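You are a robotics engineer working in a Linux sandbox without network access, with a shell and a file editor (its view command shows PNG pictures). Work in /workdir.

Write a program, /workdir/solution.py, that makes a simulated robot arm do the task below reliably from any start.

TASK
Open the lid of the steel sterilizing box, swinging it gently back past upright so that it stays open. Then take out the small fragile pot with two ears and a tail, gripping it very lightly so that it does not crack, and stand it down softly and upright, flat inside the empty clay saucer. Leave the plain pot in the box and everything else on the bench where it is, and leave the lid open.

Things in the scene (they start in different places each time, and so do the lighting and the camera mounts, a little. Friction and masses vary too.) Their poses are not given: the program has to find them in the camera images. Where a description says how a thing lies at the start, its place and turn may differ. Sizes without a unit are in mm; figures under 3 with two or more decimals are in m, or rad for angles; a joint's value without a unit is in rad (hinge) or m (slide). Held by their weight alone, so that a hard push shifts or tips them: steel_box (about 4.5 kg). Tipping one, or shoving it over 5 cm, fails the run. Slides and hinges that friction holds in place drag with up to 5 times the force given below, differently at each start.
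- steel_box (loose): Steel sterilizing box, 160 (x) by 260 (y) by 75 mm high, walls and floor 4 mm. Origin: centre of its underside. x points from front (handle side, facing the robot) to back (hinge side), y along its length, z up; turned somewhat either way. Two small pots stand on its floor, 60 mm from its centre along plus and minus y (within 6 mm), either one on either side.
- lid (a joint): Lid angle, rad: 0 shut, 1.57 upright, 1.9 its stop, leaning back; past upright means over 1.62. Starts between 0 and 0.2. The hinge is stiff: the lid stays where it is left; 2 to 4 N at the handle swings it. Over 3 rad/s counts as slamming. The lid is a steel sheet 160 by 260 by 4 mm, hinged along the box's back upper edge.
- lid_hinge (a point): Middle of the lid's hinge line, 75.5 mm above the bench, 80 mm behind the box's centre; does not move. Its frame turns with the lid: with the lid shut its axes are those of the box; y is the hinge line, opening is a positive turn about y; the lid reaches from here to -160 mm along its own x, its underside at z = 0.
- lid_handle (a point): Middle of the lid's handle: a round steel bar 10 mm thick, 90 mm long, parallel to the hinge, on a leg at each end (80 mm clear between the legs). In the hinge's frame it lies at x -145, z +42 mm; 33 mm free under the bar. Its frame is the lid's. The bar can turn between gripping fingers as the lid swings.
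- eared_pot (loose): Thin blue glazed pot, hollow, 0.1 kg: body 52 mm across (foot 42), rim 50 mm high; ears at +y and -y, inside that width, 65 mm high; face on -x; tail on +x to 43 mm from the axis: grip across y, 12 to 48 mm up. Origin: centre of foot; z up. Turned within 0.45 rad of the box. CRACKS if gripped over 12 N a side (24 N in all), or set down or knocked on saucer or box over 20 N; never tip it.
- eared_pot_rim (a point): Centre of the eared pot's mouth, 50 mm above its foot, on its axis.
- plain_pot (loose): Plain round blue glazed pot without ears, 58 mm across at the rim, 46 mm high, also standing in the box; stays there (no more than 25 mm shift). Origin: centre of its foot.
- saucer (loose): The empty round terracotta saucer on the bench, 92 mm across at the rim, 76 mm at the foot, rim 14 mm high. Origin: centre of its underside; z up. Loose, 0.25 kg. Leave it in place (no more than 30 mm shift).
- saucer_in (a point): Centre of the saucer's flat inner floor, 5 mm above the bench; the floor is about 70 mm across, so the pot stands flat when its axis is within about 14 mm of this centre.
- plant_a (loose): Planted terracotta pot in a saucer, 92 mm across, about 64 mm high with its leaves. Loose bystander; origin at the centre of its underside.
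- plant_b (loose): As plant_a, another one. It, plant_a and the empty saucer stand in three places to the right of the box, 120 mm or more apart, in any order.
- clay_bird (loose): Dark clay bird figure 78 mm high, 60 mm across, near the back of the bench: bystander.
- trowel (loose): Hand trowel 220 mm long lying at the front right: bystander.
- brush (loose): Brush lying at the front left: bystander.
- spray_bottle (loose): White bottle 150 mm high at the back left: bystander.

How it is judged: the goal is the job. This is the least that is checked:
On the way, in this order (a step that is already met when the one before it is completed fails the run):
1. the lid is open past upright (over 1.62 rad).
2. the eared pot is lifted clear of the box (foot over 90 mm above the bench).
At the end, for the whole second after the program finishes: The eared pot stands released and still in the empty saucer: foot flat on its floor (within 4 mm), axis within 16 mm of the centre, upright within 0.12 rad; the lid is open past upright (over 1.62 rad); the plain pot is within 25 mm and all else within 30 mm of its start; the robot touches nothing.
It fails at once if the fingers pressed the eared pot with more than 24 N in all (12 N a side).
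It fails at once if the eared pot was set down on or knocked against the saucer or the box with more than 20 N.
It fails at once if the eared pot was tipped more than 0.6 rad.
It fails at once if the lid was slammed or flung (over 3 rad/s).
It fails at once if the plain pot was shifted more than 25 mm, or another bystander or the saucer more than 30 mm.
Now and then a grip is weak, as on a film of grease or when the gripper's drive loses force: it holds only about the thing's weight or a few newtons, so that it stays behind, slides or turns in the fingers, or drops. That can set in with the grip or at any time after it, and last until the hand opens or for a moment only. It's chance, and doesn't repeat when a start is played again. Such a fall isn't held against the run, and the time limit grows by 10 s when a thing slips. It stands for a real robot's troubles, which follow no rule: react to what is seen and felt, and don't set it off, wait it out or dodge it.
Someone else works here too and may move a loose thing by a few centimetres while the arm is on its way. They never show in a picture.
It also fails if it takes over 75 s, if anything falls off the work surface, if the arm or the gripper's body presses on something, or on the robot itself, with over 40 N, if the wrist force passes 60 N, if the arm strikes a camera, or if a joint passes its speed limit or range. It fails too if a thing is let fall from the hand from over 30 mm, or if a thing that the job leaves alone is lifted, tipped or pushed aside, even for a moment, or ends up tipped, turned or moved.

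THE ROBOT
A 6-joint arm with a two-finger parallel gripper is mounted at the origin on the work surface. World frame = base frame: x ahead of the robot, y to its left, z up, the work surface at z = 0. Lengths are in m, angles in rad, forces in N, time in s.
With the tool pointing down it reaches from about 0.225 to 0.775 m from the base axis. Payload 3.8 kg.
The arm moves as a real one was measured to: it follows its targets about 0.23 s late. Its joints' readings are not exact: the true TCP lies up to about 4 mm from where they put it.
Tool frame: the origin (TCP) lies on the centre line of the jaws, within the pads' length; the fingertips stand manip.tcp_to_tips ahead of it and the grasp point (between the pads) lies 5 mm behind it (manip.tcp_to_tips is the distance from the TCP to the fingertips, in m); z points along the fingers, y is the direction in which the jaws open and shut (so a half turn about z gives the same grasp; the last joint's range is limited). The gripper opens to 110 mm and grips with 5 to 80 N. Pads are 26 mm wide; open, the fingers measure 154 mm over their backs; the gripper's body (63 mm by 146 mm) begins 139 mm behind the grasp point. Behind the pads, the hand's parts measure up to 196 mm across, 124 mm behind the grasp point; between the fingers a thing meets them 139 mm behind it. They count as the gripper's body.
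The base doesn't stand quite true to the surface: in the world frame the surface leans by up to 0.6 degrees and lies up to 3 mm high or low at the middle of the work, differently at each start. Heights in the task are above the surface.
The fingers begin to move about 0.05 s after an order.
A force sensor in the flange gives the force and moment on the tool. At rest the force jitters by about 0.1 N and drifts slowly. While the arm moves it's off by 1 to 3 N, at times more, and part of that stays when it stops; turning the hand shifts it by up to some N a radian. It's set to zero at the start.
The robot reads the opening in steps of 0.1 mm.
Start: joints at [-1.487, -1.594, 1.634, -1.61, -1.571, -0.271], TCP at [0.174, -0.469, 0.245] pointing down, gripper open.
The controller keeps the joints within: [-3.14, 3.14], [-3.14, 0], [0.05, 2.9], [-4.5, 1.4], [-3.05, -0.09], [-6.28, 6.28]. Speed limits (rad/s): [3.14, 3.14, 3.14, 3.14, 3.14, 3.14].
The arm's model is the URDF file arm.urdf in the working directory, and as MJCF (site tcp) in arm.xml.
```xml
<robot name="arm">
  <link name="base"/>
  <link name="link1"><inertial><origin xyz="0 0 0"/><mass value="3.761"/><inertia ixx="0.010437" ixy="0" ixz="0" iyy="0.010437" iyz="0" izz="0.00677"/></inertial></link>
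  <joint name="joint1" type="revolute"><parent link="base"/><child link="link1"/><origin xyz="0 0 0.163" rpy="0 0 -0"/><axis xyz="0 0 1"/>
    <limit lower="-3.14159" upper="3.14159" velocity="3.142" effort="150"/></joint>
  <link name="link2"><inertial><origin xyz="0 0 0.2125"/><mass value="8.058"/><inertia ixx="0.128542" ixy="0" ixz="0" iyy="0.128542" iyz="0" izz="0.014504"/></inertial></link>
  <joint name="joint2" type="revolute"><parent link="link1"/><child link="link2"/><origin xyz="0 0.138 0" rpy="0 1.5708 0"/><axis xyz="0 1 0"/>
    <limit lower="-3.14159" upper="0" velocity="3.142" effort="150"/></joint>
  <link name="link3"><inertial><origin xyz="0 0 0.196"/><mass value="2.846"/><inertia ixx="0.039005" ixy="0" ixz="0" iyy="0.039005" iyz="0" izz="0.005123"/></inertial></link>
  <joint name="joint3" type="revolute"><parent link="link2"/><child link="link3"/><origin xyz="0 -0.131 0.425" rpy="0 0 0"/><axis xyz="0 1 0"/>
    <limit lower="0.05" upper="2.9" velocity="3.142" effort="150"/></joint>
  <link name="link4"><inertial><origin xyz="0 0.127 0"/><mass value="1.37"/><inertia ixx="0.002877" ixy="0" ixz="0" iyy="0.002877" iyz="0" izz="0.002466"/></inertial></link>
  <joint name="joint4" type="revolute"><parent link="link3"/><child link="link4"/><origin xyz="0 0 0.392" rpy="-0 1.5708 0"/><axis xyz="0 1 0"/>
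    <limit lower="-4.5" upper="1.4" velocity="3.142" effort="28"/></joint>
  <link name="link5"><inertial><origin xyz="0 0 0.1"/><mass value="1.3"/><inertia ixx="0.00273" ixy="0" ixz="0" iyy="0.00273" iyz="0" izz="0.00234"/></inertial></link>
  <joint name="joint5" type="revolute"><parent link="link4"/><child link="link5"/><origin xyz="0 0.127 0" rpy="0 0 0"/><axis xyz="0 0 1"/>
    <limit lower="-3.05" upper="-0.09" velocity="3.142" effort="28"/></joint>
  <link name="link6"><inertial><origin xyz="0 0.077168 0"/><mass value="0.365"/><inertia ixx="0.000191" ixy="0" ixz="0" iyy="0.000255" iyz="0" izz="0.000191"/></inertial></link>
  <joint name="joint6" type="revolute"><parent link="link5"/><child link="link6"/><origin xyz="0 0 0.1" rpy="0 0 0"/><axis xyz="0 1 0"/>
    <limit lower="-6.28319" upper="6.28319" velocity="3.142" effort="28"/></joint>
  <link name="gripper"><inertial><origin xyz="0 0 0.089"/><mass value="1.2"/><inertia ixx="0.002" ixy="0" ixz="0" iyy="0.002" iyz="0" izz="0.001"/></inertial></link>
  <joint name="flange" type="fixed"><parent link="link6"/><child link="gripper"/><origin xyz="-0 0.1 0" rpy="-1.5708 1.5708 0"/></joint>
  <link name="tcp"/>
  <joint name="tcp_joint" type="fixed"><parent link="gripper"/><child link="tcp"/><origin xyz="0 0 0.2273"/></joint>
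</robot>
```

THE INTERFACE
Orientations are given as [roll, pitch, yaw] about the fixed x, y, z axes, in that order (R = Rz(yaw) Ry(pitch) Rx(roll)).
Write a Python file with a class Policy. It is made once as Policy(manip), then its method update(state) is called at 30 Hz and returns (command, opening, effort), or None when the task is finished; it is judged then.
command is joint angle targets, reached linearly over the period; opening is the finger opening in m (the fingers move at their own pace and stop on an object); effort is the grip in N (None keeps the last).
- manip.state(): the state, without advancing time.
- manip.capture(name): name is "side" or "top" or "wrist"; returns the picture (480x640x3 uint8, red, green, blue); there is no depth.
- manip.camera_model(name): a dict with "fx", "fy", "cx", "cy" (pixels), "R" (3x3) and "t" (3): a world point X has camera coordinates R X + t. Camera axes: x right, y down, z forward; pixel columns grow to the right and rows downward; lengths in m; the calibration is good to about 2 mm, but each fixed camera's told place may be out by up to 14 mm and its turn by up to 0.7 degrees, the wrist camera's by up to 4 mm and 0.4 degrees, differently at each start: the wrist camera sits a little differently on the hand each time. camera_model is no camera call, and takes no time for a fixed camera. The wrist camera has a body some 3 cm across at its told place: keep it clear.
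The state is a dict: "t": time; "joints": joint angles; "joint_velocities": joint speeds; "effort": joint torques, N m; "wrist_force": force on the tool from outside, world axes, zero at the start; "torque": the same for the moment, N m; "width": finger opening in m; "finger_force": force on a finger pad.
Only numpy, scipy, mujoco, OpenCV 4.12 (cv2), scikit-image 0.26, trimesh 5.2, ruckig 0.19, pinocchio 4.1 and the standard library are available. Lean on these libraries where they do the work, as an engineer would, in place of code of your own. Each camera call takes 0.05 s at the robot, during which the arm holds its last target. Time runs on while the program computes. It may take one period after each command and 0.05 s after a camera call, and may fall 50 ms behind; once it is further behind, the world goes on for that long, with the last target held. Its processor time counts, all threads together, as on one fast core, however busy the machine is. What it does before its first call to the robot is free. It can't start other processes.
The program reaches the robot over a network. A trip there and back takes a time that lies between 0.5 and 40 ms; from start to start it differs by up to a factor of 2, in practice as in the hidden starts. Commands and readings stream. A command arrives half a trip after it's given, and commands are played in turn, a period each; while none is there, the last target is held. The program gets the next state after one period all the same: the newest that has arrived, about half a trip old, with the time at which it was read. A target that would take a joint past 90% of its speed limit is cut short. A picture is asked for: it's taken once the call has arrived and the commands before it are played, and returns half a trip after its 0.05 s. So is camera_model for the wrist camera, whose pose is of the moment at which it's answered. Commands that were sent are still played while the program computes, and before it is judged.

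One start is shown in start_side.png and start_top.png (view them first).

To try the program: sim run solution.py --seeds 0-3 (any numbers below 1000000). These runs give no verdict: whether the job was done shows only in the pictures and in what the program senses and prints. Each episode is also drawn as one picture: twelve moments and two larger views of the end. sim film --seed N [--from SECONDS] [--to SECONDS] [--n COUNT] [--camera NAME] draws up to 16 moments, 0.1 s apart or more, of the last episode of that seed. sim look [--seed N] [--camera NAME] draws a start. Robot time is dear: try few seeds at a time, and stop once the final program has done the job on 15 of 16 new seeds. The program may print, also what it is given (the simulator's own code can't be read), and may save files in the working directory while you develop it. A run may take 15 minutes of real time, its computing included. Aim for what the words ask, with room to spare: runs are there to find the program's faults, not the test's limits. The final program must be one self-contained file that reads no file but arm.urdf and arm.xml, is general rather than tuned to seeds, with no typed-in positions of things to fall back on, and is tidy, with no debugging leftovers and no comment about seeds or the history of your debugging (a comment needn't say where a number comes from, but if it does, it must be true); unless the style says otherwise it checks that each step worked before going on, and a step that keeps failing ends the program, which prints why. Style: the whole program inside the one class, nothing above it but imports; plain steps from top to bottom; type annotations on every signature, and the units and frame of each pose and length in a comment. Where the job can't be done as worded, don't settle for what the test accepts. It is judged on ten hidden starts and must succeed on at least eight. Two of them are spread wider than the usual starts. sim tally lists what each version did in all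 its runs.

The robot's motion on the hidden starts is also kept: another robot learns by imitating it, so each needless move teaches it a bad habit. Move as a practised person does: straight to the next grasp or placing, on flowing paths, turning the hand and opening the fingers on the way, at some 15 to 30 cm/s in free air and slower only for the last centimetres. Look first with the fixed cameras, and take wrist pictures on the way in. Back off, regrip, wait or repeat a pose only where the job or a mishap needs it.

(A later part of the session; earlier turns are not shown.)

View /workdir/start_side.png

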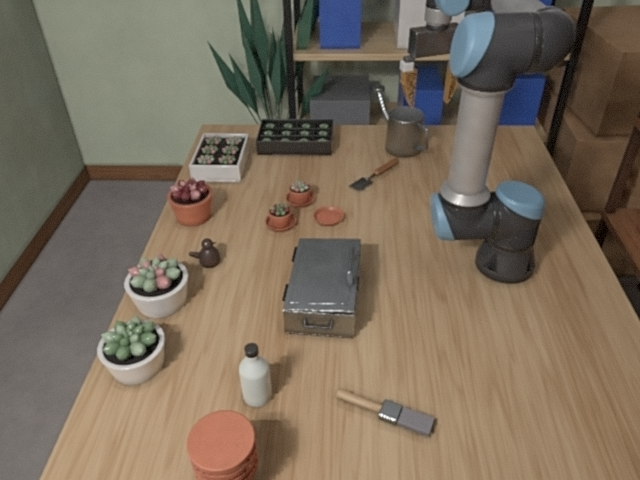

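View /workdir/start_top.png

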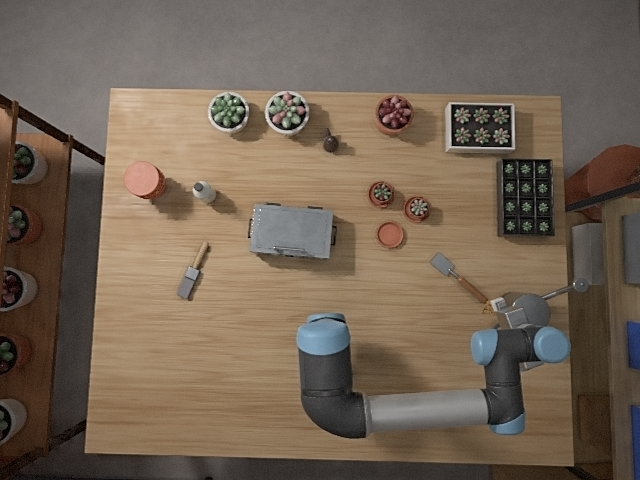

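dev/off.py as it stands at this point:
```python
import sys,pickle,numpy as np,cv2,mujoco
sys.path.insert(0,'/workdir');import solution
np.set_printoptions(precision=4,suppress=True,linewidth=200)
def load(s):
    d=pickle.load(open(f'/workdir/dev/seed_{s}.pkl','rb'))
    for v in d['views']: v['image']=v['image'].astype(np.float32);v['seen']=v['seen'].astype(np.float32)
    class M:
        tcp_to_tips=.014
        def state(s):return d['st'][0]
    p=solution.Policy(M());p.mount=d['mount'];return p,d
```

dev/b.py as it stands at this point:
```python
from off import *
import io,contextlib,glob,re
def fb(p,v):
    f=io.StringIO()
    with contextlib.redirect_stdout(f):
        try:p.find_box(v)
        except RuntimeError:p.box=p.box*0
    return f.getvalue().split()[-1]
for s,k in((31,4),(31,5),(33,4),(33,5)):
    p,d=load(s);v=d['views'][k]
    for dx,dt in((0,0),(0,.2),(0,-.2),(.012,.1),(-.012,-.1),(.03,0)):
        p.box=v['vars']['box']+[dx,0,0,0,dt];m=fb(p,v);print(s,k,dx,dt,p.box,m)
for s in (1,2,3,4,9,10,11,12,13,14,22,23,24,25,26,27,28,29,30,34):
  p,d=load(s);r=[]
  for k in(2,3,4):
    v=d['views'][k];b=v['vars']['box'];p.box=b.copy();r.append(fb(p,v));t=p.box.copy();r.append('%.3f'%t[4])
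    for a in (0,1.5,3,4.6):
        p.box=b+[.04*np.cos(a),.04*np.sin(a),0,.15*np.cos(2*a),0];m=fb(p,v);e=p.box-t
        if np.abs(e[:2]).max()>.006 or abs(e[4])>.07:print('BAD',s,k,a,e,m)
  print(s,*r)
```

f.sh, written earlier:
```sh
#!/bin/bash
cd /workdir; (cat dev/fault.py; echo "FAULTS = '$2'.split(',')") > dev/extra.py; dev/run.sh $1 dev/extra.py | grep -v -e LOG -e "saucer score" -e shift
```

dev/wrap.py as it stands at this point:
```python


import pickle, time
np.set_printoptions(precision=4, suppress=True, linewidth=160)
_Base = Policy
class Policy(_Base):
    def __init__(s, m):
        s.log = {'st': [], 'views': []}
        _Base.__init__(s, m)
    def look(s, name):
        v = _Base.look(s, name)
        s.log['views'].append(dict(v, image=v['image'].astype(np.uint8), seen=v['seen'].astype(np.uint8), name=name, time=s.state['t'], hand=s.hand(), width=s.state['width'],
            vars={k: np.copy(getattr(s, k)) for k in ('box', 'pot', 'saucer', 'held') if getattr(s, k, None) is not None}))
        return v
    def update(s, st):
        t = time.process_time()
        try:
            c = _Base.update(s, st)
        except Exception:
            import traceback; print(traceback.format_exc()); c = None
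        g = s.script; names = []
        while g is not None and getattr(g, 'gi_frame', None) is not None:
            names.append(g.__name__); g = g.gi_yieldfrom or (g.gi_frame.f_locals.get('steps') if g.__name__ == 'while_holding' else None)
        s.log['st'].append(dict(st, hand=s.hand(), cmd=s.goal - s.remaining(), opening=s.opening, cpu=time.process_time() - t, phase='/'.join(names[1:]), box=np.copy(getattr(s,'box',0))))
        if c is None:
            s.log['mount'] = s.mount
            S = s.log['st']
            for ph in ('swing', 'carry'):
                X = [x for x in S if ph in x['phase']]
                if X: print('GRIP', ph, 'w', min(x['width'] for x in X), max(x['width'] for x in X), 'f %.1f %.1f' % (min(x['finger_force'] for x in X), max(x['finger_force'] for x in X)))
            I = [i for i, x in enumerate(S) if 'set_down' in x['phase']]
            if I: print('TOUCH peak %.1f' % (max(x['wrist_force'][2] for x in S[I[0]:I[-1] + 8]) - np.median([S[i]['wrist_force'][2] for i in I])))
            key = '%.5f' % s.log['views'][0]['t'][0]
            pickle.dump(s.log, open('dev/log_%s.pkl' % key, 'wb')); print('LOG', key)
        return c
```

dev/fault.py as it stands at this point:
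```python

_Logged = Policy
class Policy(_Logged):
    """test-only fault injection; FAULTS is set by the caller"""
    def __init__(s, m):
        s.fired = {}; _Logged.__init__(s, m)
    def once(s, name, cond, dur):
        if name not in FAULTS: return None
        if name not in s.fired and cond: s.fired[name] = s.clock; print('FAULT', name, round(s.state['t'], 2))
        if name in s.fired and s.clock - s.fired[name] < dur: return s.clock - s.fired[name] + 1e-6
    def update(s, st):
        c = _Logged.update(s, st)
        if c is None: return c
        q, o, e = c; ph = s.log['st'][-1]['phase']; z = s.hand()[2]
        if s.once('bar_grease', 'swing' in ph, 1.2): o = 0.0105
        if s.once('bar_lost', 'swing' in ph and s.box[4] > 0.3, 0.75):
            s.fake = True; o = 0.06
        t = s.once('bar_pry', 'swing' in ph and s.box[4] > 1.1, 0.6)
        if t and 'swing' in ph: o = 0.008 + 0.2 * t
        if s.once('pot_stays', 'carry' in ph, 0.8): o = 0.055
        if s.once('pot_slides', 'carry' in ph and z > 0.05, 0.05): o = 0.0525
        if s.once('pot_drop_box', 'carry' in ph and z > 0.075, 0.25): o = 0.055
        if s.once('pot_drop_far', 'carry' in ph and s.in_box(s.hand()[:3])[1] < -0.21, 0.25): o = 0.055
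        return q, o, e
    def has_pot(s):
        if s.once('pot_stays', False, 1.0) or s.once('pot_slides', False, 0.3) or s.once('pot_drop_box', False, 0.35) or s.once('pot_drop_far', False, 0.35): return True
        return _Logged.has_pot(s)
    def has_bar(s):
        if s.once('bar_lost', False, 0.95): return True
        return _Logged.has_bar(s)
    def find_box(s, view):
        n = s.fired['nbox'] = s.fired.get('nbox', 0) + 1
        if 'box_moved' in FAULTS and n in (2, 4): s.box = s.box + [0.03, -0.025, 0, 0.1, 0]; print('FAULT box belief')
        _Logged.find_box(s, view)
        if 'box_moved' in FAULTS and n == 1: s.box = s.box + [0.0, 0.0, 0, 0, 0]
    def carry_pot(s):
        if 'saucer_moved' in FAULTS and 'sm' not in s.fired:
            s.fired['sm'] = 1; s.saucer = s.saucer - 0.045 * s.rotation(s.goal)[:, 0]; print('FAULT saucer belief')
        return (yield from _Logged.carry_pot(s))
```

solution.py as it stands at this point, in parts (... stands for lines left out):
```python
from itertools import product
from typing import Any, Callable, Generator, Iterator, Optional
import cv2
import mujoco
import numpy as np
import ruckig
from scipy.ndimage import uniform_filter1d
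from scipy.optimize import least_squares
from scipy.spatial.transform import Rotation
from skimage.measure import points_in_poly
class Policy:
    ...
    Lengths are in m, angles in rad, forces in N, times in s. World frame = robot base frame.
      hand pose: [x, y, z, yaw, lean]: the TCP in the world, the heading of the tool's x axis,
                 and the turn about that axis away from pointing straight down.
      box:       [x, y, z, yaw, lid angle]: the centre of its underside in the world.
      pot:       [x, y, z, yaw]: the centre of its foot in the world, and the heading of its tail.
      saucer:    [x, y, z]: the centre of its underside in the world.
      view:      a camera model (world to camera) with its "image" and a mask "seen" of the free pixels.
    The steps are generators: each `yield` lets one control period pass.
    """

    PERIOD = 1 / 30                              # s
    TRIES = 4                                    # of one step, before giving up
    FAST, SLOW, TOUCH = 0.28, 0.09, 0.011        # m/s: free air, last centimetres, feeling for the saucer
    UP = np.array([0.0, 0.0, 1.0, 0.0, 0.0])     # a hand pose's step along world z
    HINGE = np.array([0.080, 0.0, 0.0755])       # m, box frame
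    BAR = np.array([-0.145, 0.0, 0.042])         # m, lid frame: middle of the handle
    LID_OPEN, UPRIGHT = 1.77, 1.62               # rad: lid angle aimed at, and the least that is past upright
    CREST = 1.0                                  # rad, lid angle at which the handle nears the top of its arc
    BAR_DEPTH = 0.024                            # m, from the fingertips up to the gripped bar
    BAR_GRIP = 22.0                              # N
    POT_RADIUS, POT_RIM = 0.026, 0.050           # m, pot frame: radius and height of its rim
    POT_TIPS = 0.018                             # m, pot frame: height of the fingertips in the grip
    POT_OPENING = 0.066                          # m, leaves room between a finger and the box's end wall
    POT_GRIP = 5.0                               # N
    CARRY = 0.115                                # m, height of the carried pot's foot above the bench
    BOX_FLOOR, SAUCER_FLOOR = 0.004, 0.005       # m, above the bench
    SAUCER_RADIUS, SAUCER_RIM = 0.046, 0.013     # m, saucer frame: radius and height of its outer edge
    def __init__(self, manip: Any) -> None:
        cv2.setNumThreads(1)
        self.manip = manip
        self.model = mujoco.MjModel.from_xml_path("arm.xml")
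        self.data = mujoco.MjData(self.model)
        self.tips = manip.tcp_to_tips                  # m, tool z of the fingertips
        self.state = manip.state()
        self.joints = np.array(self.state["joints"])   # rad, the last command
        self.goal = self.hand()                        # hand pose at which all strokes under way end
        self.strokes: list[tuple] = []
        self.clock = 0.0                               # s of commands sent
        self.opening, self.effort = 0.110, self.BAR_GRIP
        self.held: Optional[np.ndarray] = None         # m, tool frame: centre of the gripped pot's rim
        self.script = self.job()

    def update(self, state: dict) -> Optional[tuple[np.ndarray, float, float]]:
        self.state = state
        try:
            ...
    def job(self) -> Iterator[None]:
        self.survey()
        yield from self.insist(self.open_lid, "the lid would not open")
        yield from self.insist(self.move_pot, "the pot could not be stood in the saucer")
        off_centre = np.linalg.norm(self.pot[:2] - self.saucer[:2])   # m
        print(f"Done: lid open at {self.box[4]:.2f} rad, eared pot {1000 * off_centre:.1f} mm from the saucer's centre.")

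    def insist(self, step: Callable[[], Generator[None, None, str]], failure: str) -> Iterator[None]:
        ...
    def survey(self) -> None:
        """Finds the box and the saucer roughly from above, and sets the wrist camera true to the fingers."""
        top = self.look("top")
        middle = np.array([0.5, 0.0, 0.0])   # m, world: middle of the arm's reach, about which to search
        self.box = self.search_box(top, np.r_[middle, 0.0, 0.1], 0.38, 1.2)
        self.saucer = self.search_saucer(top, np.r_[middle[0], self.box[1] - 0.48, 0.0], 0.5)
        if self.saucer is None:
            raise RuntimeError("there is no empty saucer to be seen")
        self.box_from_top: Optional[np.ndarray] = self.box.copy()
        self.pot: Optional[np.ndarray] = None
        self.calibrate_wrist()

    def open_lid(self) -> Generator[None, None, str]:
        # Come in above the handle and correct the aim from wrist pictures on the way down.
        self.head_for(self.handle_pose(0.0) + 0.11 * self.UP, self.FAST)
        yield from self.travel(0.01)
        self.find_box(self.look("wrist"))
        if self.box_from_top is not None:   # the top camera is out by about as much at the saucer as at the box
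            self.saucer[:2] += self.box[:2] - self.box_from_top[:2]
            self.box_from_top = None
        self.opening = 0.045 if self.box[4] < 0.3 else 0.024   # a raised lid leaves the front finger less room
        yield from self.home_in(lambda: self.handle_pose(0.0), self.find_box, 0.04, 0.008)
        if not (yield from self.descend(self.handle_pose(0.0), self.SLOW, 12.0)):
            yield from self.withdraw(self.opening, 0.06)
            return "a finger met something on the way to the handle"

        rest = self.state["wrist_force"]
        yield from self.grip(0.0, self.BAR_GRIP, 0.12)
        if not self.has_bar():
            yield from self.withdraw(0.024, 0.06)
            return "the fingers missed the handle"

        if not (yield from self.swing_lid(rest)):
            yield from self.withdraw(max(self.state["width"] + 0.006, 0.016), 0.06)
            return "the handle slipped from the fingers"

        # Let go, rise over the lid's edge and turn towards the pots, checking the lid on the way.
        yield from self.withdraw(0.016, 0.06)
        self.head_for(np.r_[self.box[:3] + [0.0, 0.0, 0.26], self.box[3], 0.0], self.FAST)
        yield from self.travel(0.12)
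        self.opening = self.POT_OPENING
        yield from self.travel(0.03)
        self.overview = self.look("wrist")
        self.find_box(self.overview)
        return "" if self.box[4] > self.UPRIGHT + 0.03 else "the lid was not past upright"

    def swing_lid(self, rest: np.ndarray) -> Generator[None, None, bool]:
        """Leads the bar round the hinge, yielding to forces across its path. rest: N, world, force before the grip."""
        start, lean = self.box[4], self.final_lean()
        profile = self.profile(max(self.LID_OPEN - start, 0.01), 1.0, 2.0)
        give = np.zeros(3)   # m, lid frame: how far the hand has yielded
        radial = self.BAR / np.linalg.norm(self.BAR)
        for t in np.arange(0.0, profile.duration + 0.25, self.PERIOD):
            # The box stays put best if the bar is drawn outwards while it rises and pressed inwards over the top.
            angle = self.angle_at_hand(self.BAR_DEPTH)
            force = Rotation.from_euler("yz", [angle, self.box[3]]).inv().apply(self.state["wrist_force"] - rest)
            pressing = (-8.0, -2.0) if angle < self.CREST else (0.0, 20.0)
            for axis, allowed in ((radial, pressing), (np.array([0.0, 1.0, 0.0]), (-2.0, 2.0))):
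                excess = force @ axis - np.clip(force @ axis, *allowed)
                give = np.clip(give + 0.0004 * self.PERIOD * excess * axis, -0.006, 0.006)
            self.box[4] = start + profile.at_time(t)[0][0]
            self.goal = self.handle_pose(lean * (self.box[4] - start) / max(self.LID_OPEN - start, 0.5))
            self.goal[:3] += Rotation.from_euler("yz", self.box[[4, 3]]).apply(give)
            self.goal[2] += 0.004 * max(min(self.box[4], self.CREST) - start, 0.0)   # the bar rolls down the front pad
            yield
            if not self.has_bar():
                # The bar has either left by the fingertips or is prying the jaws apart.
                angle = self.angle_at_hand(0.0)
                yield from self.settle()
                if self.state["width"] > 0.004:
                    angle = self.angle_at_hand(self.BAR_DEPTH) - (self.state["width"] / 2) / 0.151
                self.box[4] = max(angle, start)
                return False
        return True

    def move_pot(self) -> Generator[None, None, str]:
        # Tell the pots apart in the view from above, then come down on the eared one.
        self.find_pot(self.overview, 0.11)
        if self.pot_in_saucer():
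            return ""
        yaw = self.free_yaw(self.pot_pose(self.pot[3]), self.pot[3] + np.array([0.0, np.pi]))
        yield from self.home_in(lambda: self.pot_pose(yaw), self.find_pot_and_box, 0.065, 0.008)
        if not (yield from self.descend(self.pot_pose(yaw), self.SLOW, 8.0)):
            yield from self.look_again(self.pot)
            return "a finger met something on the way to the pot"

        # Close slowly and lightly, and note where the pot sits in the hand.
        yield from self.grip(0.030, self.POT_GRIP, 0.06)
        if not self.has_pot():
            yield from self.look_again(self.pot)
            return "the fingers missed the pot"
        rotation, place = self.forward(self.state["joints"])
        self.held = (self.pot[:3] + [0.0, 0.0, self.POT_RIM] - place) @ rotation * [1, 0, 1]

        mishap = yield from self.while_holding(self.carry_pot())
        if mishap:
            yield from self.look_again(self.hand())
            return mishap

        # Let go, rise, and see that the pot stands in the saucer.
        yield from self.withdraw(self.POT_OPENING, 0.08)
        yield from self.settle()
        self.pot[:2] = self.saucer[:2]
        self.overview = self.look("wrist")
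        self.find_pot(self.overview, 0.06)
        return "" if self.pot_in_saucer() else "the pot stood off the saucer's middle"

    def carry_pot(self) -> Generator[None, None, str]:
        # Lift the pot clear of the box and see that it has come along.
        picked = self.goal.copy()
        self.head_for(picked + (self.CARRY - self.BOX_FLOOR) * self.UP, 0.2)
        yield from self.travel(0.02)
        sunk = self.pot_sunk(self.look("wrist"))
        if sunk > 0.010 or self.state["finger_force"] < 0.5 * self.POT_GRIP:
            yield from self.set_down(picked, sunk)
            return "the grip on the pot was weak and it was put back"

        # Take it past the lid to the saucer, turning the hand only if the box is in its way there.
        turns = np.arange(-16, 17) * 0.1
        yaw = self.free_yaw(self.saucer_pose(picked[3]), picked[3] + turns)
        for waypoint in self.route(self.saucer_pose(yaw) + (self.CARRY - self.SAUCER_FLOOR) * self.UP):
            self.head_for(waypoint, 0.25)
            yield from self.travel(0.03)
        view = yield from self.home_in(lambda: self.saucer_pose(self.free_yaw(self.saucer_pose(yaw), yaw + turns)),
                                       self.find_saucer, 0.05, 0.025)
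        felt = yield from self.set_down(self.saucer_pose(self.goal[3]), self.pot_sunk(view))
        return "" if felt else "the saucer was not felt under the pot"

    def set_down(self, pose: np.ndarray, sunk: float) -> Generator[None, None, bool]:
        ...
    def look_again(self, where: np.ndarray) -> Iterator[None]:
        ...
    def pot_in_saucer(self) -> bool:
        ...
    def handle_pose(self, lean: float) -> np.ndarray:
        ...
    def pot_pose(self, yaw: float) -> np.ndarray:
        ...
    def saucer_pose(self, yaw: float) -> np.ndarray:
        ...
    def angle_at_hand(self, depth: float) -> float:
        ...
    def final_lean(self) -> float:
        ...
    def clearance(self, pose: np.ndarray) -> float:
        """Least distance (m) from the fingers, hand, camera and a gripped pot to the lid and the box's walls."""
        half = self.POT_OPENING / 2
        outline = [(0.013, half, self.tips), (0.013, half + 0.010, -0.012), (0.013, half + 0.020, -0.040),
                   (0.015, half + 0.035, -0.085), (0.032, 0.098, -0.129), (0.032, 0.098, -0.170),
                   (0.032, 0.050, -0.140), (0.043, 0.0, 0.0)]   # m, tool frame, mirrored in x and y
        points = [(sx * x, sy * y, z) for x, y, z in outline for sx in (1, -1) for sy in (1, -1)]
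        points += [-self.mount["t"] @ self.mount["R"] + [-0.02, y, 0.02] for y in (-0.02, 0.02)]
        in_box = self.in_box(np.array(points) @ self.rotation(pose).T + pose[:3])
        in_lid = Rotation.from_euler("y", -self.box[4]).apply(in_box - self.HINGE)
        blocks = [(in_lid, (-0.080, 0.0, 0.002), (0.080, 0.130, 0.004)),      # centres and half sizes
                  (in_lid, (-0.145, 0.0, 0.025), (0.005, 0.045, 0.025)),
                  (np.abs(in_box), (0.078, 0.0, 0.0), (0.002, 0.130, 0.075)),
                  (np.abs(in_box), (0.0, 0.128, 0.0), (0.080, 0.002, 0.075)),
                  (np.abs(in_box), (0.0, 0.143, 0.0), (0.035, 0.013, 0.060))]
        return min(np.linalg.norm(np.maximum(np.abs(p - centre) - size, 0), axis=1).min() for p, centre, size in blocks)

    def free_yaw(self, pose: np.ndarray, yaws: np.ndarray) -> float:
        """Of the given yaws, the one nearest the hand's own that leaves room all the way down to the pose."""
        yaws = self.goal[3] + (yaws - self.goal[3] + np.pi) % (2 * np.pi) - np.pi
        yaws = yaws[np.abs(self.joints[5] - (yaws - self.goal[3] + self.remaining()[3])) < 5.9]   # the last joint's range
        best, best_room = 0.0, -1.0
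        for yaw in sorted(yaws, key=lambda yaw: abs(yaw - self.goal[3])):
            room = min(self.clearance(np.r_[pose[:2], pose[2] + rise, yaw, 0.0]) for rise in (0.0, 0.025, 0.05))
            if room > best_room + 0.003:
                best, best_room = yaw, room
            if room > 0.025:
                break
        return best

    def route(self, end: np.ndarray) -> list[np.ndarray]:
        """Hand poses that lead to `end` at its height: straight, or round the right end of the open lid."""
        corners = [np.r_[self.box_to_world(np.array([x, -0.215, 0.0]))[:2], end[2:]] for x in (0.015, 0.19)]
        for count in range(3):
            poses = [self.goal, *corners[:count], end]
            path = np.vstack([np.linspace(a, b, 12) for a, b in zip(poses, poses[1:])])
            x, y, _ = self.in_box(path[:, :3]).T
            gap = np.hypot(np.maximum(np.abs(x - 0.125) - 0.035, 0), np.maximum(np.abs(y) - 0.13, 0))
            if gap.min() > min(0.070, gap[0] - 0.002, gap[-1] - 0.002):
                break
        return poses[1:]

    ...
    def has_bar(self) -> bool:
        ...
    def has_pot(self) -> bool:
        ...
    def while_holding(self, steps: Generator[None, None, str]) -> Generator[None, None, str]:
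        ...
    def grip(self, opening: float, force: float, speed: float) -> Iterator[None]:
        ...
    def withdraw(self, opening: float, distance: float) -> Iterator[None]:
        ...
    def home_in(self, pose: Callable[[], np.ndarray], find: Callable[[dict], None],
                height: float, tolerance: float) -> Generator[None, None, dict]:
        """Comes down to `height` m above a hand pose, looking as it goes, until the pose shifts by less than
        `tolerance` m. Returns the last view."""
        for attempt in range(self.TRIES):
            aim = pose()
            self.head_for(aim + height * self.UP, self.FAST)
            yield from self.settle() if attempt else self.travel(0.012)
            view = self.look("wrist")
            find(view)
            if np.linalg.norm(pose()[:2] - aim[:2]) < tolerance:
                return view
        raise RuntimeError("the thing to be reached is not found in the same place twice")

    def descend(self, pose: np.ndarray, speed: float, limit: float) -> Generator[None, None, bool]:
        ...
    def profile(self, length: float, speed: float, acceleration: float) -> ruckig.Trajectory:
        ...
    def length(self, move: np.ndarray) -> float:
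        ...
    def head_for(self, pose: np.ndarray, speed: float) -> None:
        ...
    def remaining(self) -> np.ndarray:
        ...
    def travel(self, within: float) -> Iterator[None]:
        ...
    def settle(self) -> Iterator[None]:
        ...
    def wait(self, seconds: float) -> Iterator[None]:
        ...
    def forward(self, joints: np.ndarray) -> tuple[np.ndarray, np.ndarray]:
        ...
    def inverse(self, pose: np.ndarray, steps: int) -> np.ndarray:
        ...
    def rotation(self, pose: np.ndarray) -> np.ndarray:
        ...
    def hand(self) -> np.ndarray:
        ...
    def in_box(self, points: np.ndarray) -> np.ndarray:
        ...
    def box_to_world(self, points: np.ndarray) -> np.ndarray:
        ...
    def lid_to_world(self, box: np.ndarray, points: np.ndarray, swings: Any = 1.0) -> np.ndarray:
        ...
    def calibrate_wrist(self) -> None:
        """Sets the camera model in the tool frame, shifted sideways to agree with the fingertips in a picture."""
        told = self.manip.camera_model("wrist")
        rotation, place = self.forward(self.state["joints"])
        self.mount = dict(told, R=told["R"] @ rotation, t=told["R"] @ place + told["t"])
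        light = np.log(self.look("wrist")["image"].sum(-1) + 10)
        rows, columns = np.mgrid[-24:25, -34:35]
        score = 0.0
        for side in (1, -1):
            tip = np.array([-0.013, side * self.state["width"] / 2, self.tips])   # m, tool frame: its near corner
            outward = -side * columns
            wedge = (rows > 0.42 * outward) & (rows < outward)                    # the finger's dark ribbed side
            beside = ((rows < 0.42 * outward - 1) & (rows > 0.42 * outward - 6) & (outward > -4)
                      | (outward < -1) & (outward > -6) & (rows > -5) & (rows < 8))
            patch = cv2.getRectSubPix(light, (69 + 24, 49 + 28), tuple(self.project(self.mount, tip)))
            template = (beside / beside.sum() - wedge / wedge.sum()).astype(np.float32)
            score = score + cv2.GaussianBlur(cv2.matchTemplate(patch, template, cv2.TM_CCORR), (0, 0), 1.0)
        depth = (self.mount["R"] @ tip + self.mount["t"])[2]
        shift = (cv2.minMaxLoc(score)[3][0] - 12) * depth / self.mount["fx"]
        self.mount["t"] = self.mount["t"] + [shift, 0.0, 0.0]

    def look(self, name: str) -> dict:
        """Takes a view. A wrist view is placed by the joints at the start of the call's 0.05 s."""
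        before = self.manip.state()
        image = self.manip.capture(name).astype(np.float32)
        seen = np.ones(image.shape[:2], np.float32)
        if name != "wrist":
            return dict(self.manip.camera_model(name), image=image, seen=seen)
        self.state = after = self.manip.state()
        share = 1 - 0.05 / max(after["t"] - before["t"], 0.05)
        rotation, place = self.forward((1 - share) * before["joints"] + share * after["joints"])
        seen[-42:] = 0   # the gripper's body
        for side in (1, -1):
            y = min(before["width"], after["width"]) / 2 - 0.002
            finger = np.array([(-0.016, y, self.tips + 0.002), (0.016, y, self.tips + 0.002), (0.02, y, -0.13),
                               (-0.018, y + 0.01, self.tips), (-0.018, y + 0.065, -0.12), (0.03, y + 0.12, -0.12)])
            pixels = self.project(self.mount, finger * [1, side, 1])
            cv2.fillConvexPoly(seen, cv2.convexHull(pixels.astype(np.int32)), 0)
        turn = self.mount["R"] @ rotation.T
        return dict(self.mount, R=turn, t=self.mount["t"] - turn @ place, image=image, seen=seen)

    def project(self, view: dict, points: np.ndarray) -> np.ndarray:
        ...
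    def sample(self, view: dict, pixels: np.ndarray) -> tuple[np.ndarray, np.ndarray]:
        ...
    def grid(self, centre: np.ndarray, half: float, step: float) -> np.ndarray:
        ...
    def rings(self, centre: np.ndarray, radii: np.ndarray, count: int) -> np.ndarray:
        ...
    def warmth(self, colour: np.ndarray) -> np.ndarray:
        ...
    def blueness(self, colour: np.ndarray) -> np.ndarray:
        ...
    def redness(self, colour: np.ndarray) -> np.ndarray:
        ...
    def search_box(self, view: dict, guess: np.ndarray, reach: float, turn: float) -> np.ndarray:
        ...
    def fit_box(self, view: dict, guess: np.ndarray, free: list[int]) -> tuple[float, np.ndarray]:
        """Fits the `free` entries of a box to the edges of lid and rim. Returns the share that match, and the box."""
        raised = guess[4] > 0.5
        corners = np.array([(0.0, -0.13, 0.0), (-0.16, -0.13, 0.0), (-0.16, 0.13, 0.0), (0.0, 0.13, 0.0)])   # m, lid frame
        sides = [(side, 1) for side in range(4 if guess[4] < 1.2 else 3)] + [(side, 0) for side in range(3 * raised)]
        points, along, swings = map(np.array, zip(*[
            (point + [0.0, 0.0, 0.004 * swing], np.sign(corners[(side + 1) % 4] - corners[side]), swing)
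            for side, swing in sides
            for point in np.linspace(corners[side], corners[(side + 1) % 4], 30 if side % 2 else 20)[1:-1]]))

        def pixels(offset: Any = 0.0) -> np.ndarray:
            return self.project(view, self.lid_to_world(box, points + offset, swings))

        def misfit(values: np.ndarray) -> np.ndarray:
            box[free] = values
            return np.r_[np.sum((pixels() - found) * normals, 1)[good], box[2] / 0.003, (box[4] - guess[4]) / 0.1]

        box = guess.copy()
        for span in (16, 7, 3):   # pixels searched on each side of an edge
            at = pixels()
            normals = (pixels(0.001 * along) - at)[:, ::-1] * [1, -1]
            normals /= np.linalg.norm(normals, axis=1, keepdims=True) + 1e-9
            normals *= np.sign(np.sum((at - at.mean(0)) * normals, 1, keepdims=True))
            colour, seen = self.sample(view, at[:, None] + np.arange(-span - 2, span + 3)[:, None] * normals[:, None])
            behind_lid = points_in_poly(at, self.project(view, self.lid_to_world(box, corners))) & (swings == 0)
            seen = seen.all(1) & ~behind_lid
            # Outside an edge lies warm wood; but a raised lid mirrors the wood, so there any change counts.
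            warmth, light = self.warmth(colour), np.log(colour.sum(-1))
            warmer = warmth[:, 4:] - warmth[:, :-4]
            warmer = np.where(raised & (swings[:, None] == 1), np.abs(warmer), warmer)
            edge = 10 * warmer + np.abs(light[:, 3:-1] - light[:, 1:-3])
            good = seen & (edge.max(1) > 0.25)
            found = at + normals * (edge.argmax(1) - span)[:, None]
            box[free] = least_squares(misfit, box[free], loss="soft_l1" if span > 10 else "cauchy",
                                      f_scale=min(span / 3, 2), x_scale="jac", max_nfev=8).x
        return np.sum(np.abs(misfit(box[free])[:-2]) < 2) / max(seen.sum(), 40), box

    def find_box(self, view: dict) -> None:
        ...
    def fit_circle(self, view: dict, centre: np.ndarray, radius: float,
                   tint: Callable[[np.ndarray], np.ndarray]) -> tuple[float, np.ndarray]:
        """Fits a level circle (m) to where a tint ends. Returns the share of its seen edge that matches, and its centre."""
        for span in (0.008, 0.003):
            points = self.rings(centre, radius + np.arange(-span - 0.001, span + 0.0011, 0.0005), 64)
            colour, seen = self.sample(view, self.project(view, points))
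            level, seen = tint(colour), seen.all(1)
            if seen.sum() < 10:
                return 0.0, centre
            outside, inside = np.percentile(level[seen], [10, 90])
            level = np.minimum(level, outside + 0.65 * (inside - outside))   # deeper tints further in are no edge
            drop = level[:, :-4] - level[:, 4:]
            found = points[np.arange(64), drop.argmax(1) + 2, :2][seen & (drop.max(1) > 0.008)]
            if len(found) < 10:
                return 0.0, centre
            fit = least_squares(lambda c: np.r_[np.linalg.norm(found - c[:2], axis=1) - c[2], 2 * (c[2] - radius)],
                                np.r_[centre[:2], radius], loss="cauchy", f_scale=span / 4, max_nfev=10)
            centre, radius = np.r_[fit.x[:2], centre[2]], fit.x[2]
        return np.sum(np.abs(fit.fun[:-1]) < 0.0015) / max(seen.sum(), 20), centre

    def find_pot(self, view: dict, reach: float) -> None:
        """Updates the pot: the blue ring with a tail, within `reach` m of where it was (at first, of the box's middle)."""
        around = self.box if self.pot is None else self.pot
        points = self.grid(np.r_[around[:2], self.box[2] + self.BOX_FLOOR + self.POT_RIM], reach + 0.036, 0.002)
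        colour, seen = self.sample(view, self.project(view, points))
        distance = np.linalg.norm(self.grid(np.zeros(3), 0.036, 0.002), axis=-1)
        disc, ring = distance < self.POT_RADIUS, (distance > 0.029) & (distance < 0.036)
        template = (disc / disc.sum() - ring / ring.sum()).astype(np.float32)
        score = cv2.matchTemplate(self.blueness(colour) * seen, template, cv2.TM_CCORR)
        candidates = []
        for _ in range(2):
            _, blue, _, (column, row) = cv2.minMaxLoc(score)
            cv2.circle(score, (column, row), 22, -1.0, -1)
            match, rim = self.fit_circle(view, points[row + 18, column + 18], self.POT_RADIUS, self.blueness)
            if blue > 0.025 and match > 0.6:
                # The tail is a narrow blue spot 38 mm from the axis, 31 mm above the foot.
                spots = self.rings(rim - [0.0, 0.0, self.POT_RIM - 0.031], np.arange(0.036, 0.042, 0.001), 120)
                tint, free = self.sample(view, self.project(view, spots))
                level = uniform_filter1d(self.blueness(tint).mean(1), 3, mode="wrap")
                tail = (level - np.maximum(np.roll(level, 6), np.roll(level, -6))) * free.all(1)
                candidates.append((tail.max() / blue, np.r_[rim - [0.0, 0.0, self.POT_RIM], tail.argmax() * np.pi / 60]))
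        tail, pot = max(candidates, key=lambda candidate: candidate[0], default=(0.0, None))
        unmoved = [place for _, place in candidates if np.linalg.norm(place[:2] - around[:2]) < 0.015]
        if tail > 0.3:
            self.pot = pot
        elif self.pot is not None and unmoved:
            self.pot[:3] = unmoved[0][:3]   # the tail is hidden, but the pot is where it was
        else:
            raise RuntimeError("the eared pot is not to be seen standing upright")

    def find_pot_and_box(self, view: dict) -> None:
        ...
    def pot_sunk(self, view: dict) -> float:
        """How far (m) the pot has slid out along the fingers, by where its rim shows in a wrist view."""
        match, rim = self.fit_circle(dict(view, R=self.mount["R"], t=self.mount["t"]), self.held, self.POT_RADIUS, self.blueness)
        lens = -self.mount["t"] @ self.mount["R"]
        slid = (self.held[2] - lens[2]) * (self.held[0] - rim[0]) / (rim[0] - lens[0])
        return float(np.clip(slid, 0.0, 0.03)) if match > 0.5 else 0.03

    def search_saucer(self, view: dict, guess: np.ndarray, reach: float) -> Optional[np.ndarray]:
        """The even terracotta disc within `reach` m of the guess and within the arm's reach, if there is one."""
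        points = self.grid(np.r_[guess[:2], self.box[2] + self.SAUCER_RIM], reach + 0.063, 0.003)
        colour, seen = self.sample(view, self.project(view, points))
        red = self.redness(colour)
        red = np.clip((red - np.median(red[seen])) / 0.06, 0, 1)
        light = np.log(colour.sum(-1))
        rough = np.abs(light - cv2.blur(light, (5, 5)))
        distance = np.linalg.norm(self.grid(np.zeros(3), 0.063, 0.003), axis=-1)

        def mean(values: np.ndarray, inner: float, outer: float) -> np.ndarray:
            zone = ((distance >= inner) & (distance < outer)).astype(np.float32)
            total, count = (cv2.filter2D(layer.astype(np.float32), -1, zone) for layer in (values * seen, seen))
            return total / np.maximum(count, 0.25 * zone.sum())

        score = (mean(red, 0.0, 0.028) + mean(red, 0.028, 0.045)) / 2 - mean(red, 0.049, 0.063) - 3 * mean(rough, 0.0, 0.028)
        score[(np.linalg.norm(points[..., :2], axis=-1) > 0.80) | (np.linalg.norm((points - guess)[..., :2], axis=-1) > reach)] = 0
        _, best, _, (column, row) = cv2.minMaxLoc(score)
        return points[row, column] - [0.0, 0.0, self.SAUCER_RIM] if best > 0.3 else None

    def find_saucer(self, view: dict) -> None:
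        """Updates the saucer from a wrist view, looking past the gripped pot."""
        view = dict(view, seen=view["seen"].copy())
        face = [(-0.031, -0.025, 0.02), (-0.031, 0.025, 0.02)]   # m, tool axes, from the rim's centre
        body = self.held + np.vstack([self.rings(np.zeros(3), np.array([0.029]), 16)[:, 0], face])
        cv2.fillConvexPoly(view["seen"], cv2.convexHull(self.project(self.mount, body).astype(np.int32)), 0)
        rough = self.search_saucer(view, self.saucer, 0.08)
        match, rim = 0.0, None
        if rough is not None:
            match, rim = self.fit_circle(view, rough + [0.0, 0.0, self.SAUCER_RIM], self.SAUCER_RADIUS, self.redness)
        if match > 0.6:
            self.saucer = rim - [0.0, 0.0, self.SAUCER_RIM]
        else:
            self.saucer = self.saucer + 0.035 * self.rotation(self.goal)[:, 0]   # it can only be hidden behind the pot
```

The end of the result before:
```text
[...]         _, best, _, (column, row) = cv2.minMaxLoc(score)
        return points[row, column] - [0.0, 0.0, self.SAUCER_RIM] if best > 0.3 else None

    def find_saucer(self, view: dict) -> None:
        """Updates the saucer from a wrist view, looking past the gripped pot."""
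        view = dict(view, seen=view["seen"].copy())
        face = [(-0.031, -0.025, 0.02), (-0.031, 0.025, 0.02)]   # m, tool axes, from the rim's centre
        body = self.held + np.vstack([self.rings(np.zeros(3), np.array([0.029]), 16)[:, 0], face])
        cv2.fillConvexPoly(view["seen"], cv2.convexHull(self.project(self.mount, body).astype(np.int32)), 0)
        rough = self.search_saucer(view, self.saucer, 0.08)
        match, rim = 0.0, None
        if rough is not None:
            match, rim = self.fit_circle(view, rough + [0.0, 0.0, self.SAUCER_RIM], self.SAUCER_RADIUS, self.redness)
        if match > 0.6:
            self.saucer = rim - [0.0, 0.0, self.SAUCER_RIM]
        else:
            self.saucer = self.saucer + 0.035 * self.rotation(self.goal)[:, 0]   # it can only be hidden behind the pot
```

```bash
cd /workdir; python - <<'E'
s=open('solution.py').read()
def rep(a,b,n=1):
    global s
    assert s.count(a)>=1,a
    s=s.replace(a,b)
rep('''        self.held: Optional[np.ndarray] = None         # m, tool frame: centre of the gripped pot's rim
''','''        self.held: Optional[np.ndarray] = None         # m, tool frame: centre of the gripped pot's rim
        self.mount: dict = {}                          # the wrist camera's model, from the tool frame
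        self.view: dict = {}                           # the latest view
        self.box = self.pot = self.saucer = None       # as last seen
        self.box_from_top = None                       # the top camera's box, until the wrist camera has seen it
''')
rep('''        self.box_from_top: Optional[np.ndarray] = self.box.copy()
        self.pot: Optional[np.ndarray] = None
''','''        self.box_from_top = self.box.copy()
''')
rep('''        top = self.look("top")
''','''        self.look("top")
''')
rep("self.search_box(top,","self.search_box(self.view,");rep("self.search_saucer(top,","self.search_saucer(self.view,")
rep('''        self.find_box(self.look("wrist"))
''','''        self.look("wrist")
        yield from self.make_out(self.find_box)
''')
rep('''        self.overview = self.look("wrist")
        self.find_box(self.overview)
''','''        self.look("wrist")
        yield from self.make_out(self.find_box)
''')
rep('''        self.find_pot(self.overview, 0.11)
''','''        yield from self.make_out(lambda view: self.find_pot(view, 0.11))
''')
rep('''        self.overview = self.look("wrist")
        self.find_pot(self.overview, 0.06)
''','''        self.look("wrist")
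        yield from self.make_out(lambda view: self.find_pot(view, 0.06))
''')
rep('''        sunk = self.pot_sunk(self.look("wrist"))
''','''        self.look("wrist")
        sunk = self.pot_sunk(self.view)
''')
a=s.index("        turns = np.arange(-16");b=s.index("        return \"\" if felt")
s=s[:a]+'''        def placing() -> np.ndarray:
            yaws = self.goal[3] + 0.1 * np.arange(-16, 17)
            return self.saucer_pose(self.free_yaw(self.saucer_pose(0.0), yaws))

        for waypoint in self.route(placing() + (self.CARRY - self.SAUCER_FLOOR) * self.UP):
            self.head_for(waypoint, 0.25)
            yield from self.travel(0.03)
        yield from self.home_in(placing, self.find_saucer, 0.05, 0.025)
        felt = yield from self.set_down(placing(), self.pot_sunk(self.view))
'''+s[b:]
rep('''        self.overview = self.look("wrist")

    def pot_in_saucer(self) -> bool:
        return bool(np.linalg.norm(self.pot[:2] - self.saucer[:2]) < 0.011)
''','''        self.look("wrist")

    def pot_in_saucer(self) -> bool:
        """Whether the latest view shows the saucer's edge all round the standing pot; if so, updates the saucer."""
        if np.linalg.norm(self.pot[:2] - self.saucer[:2]) > 0.05:
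            return False
        centre = np.r_[self.pot[:2], self.saucer[2] + self.SAUCER_RIM]
        match, rim = self.fit_circle(self.view, centre, self.SAUCER_RADIUS, self.redness)
        if match < 0.45:
            return False
        self.saucer[:2] = rim[:2]
        return bool(np.linalg.norm(self.pot[:2] - rim[:2]) < 0.011)
''')
rep("the saucer's edge all round the","the saucer's edge centred round the")
rep('''                height: float, tolerance: float) -> Generator[None, None, dict]:
        """Comes down to `height` m above a hand pose, looking as it goes, until the pose shifts by less than
        `tolerance` m. Returns the last view."""''','''                height: float, tolerance: float) -> Iterator[None]:
        """Comes down to `height` m above a hand pose, until a look shifts that pose by less than `tolerance` m."""''')
rep('''            view = self.look("wrist")
            find(view)
''','''            self.look("wrist")
            yield from self.make_out(find)
''')
rep("                return view\n","                return\n")
rep('''        light = np.log(self.look("wrist")["image"].sum(-1) + 10)
''','''        self.look("wrist")
        light = np.log(self.view["image"].sum(-1) + 10)
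''')
rep("def look(self, name: str) -> dict:","def look(self, name: str) -> None:")
rep('''            return dict(self.manip.camera_model(name), image=image, seen=seen)
''','''            self.view = dict(self.manip.camera_model(name), image=image, seen=seen)
            return
''')
rep('''        return dict(self.mount, R=turn, t=self.mount["t"] - turn @ place, image=image, seen=seen)
''','''        self.view = dict(self.mount, R=turn, t=self.mount["t"] - turn @ place, image=image, seen=seen)

    def make_out(self, find: Callable[[dict], None]) -> Iterator[None]:
        """Finds a thing in the latest view or, failing that, in a new one taken with the arm at rest."""
        try:
            find(self.view)
        except RuntimeError:
            yield from self.settle()
            self.look("wrist")
            find(self.view)
''')
rep('''        for side in (1, -1):
            y = min(before''','''        for side in (1, -1):   # a hull round each finger: m, tool frame
            y = min(before''')
rep('''        off_centre = np.linalg.norm(self.pot[:2] - self.saucer[:2])   # m
        print(f"Done: lid open at {self.box[4]:.2f} rad, eared pot {1000 * off_centre:.1f} mm from the saucer's centre.")''','''        off_centre = 1000 * np.linalg.norm(self.pot[:2] - self.saucer[:2])   # mm
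        print(f"Done: lid open at {self.box[4]:.2f} rad, eared pot {off_centre:.1f} mm from the saucer's centre.")''')
rep("pressing = (-8.0, -2.0) if angle < self.CREST else (0.0, 20.0)","pressing = (-8.0, -2.0) if angle < self.CREST else (0.0, 20.0)   # N, allowed towards the hinge")
rep('''(self.state["width"] / 2) / 0.151''','''self.state["width"] / 2 / np.linalg.norm(self.BAR)''')
rep('''        yaws = yaws[np.abs(self.joints[5] - (yaws - self.goal[3] + self.remaining()[3])) < 5.9]   # the last joint's range
''','''        last_joint = self.joints[5] - (yaws - self.goal[3] + self.remaining()[3])
''')
rep("for yaw in sorted(yaws, key","for yaw in sorted(yaws[np.abs(last_joint) < 5.9], key")
rep("      # centres and half sizes","      # m: centres and half sizes")
rep('''        corners = [np.r_[self.box_to_world(''','''        # The corners, and the open lid's footprint in `gap`, are in m in the box frame.
        corners = [np.r_[self.box_to_world(''')
rep('''        corners = np.array([(0.0, -0.13, 0.0), (-0.16, -0.13, 0.0), (-0.16, 0.13, 0.0), (0.0, 0.13, 0.0)])   # m, lid frame
''','''        corners = np.array([(0, -0.13, 0), (-0.16, -0.13, 0), (-0.16, 0.13, 0), (0, 0.13, 0)])   # m, lid frame
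''')
rep('''"""Fits a level circle (m) to where a tint ends. Returns the share of its seen edge that matches, and its centre."""''','''"""Fits a level circle (m) to where a tint ends. Returns the share of its edge that matches, and its centre."""''')
rep('''"""Updates the pot: the blue ring with a tail, within `reach` m of where it was (at first, of the box's middle)."""''','''"""Updates the pot: the blue ring with a tail, within `reach` m of where it was, or at first of the box."""''')
rep('''                candidates.append((tail.max() / blue, np.r_[rim - [0.0, 0.0, self.POT_RIM], tail.argmax() * np.pi / 60]))
''','''                foot = rim - [0.0, 0.0, self.POT_RIM]
                candidates.append((tail.max() / blue, np.r_[foot, tail.argmax() * 2 * np.pi / len(tail)]))
''')
rep('''        match, rim = self.fit_circle(dict(view, R=self.mount["R"], t=self.mount["t"]), self.held, self.POT_RADIUS, self.blueness)
        lens = -self.mount["t"] @ self.mount["R"]
''','''        match, rim = self.fit_circle(dict(view, **self.mount), self.held, self.POT_RADIUS, self.blueness)
        lens = -self.mount["t"] @ self.mount["R"]   # m, tool frame
''')
rep('''        score = (mean(red, 0.0, 0.028) + mean(red, 0.028, 0.045)) / 2 - mean(red, 0.049, 0.063) - 3 * mean(rough, 0.0, 0.028)
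        score[(np.linalg.norm(points[..., :2], axis=-1) > 0.80) | (np.linalg.norm((points - guess)[..., :2], axis=-1) > reach)] = 0
''','''        score = (mean(red, 0.0, 0.028) + mean(red, 0.028, 0.045)) / 2 - mean(red, 0.049, 0.063)
        score -= 3 * mean(rough, 0.0, 0.028)   # a planted pot is uneven in the middle
        score[np.linalg.norm(points[..., :2], axis=-1) > 0.80] = 0
        score[np.linalg.norm((points - guess)[..., :2], axis=-1) > reach] = 0
''')
rep('''            self.saucer = self.saucer + 0.035 * self.rotation(self.goal)[:, 0]   # it can only be hidden behind the pot''','''            self.saucer = self.saucer + 0.035 * self.rotation(self.goal)[:, 0]   # taken to be hidden behind the pot''')
rep('''    The steps are generators''','''    Lengths passed to the motion helpers are in the world frame.
    The steps are generators''')
open('solution.py','w').write(s)
s=open('dev/wrap.py').read()
s=s.replace("v = _Base.look(s, name)","_Base.look(s, name); v = s.view").replace("        return v\n","")
open('dev/wrap.py','w').write(s)
E
awk 'length>120{print FILENAME": "FNR}' solution.py
cat > dev/b.py <<'E'
from off import *
for s in (1,2,4,9,10,11,12,13,14,22,23,24,25,26,27,28,29,30,33):
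    p,d=load(s);v=p.view=d['views'][-1]
    for n,x in v['vars'].items():setattr(p,n,x.copy())
    p.find_pot(v,.06);m,r=p.fit_circle(v,np.r_[p.pot[:2],p.saucer[2]+.013],.046,p.redness);print(s,round(m,2),np.round((r-p.saucer)[:2]*1000,1),p.pot_in_saucer())
E
python dev/b.py; sed -i "s/if s.once('pot_slides', 'carry' in ph and z > 0.05, 0.05): o = 0.0525/if s.once('pot_slides', 'carry' in ph and z > 0.045, 0.09): o = 0.0535/" dev/fault.py;  dev/f.sh 35 bar_pry,pot_slides
```

```text
1 0.98 [-0.  -0.6] True
2 0.97 [-0.1  0.7] True
4 0.98 [-0.2  0.6] True
9 0.87 [-0.3  0.3] True
10 0.93 [-0.8  0.4] True
11 0.96 [ 1.2 -0.4] True
12 0.94 [-0.4 -1. ] True
13 0.93 [-1.1  0.3] True
14 0.98 [0.1 0.5] True
22 0.96 [-0.1  0.1] True
23 0.96 [0.2 0.5] True
24 0.96 [-0.2  0.5] True
25 0.95 [-0.4  0.5] True
26 0.95 [-0.5  0.8] True
27 0.96 [-0.4  1.3] True
28 0.98 [-0.1  0.5] True
29 0.98 [-0.   0.9] True
30 0.96 [0.4 0.1] True
33 0.95 [-0.3  0.5] True
seed 35: ran (26.48 s, 0.09 s of it while the program computed)
  peaks (forces smoothed over 0.04 s; joint_speed as a share of its limit): {'wrist_N': 10.01, 'joint_speed': 0.57}
  printed:
    FAULT bar_pry 6.13
    At 7.3 s the handle slipped from the fingers.
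    FAULT pot_slides 15.91
    At 17.3 s the pot slipped from the fingers.
    Done: lid open at 1.75 rad, eared pot 1.7 mm from the saucer's centre.
    GRIP swing w 0.007076 0.08085200000000001 f 0.0 22.0
    GRIP carry w 0.030276 0.053128 f 0.0 5.0
    TOUCH peak 9.8
seed 35 drawn, picture: /workdir/pics/film_31_35.png
1 run
```

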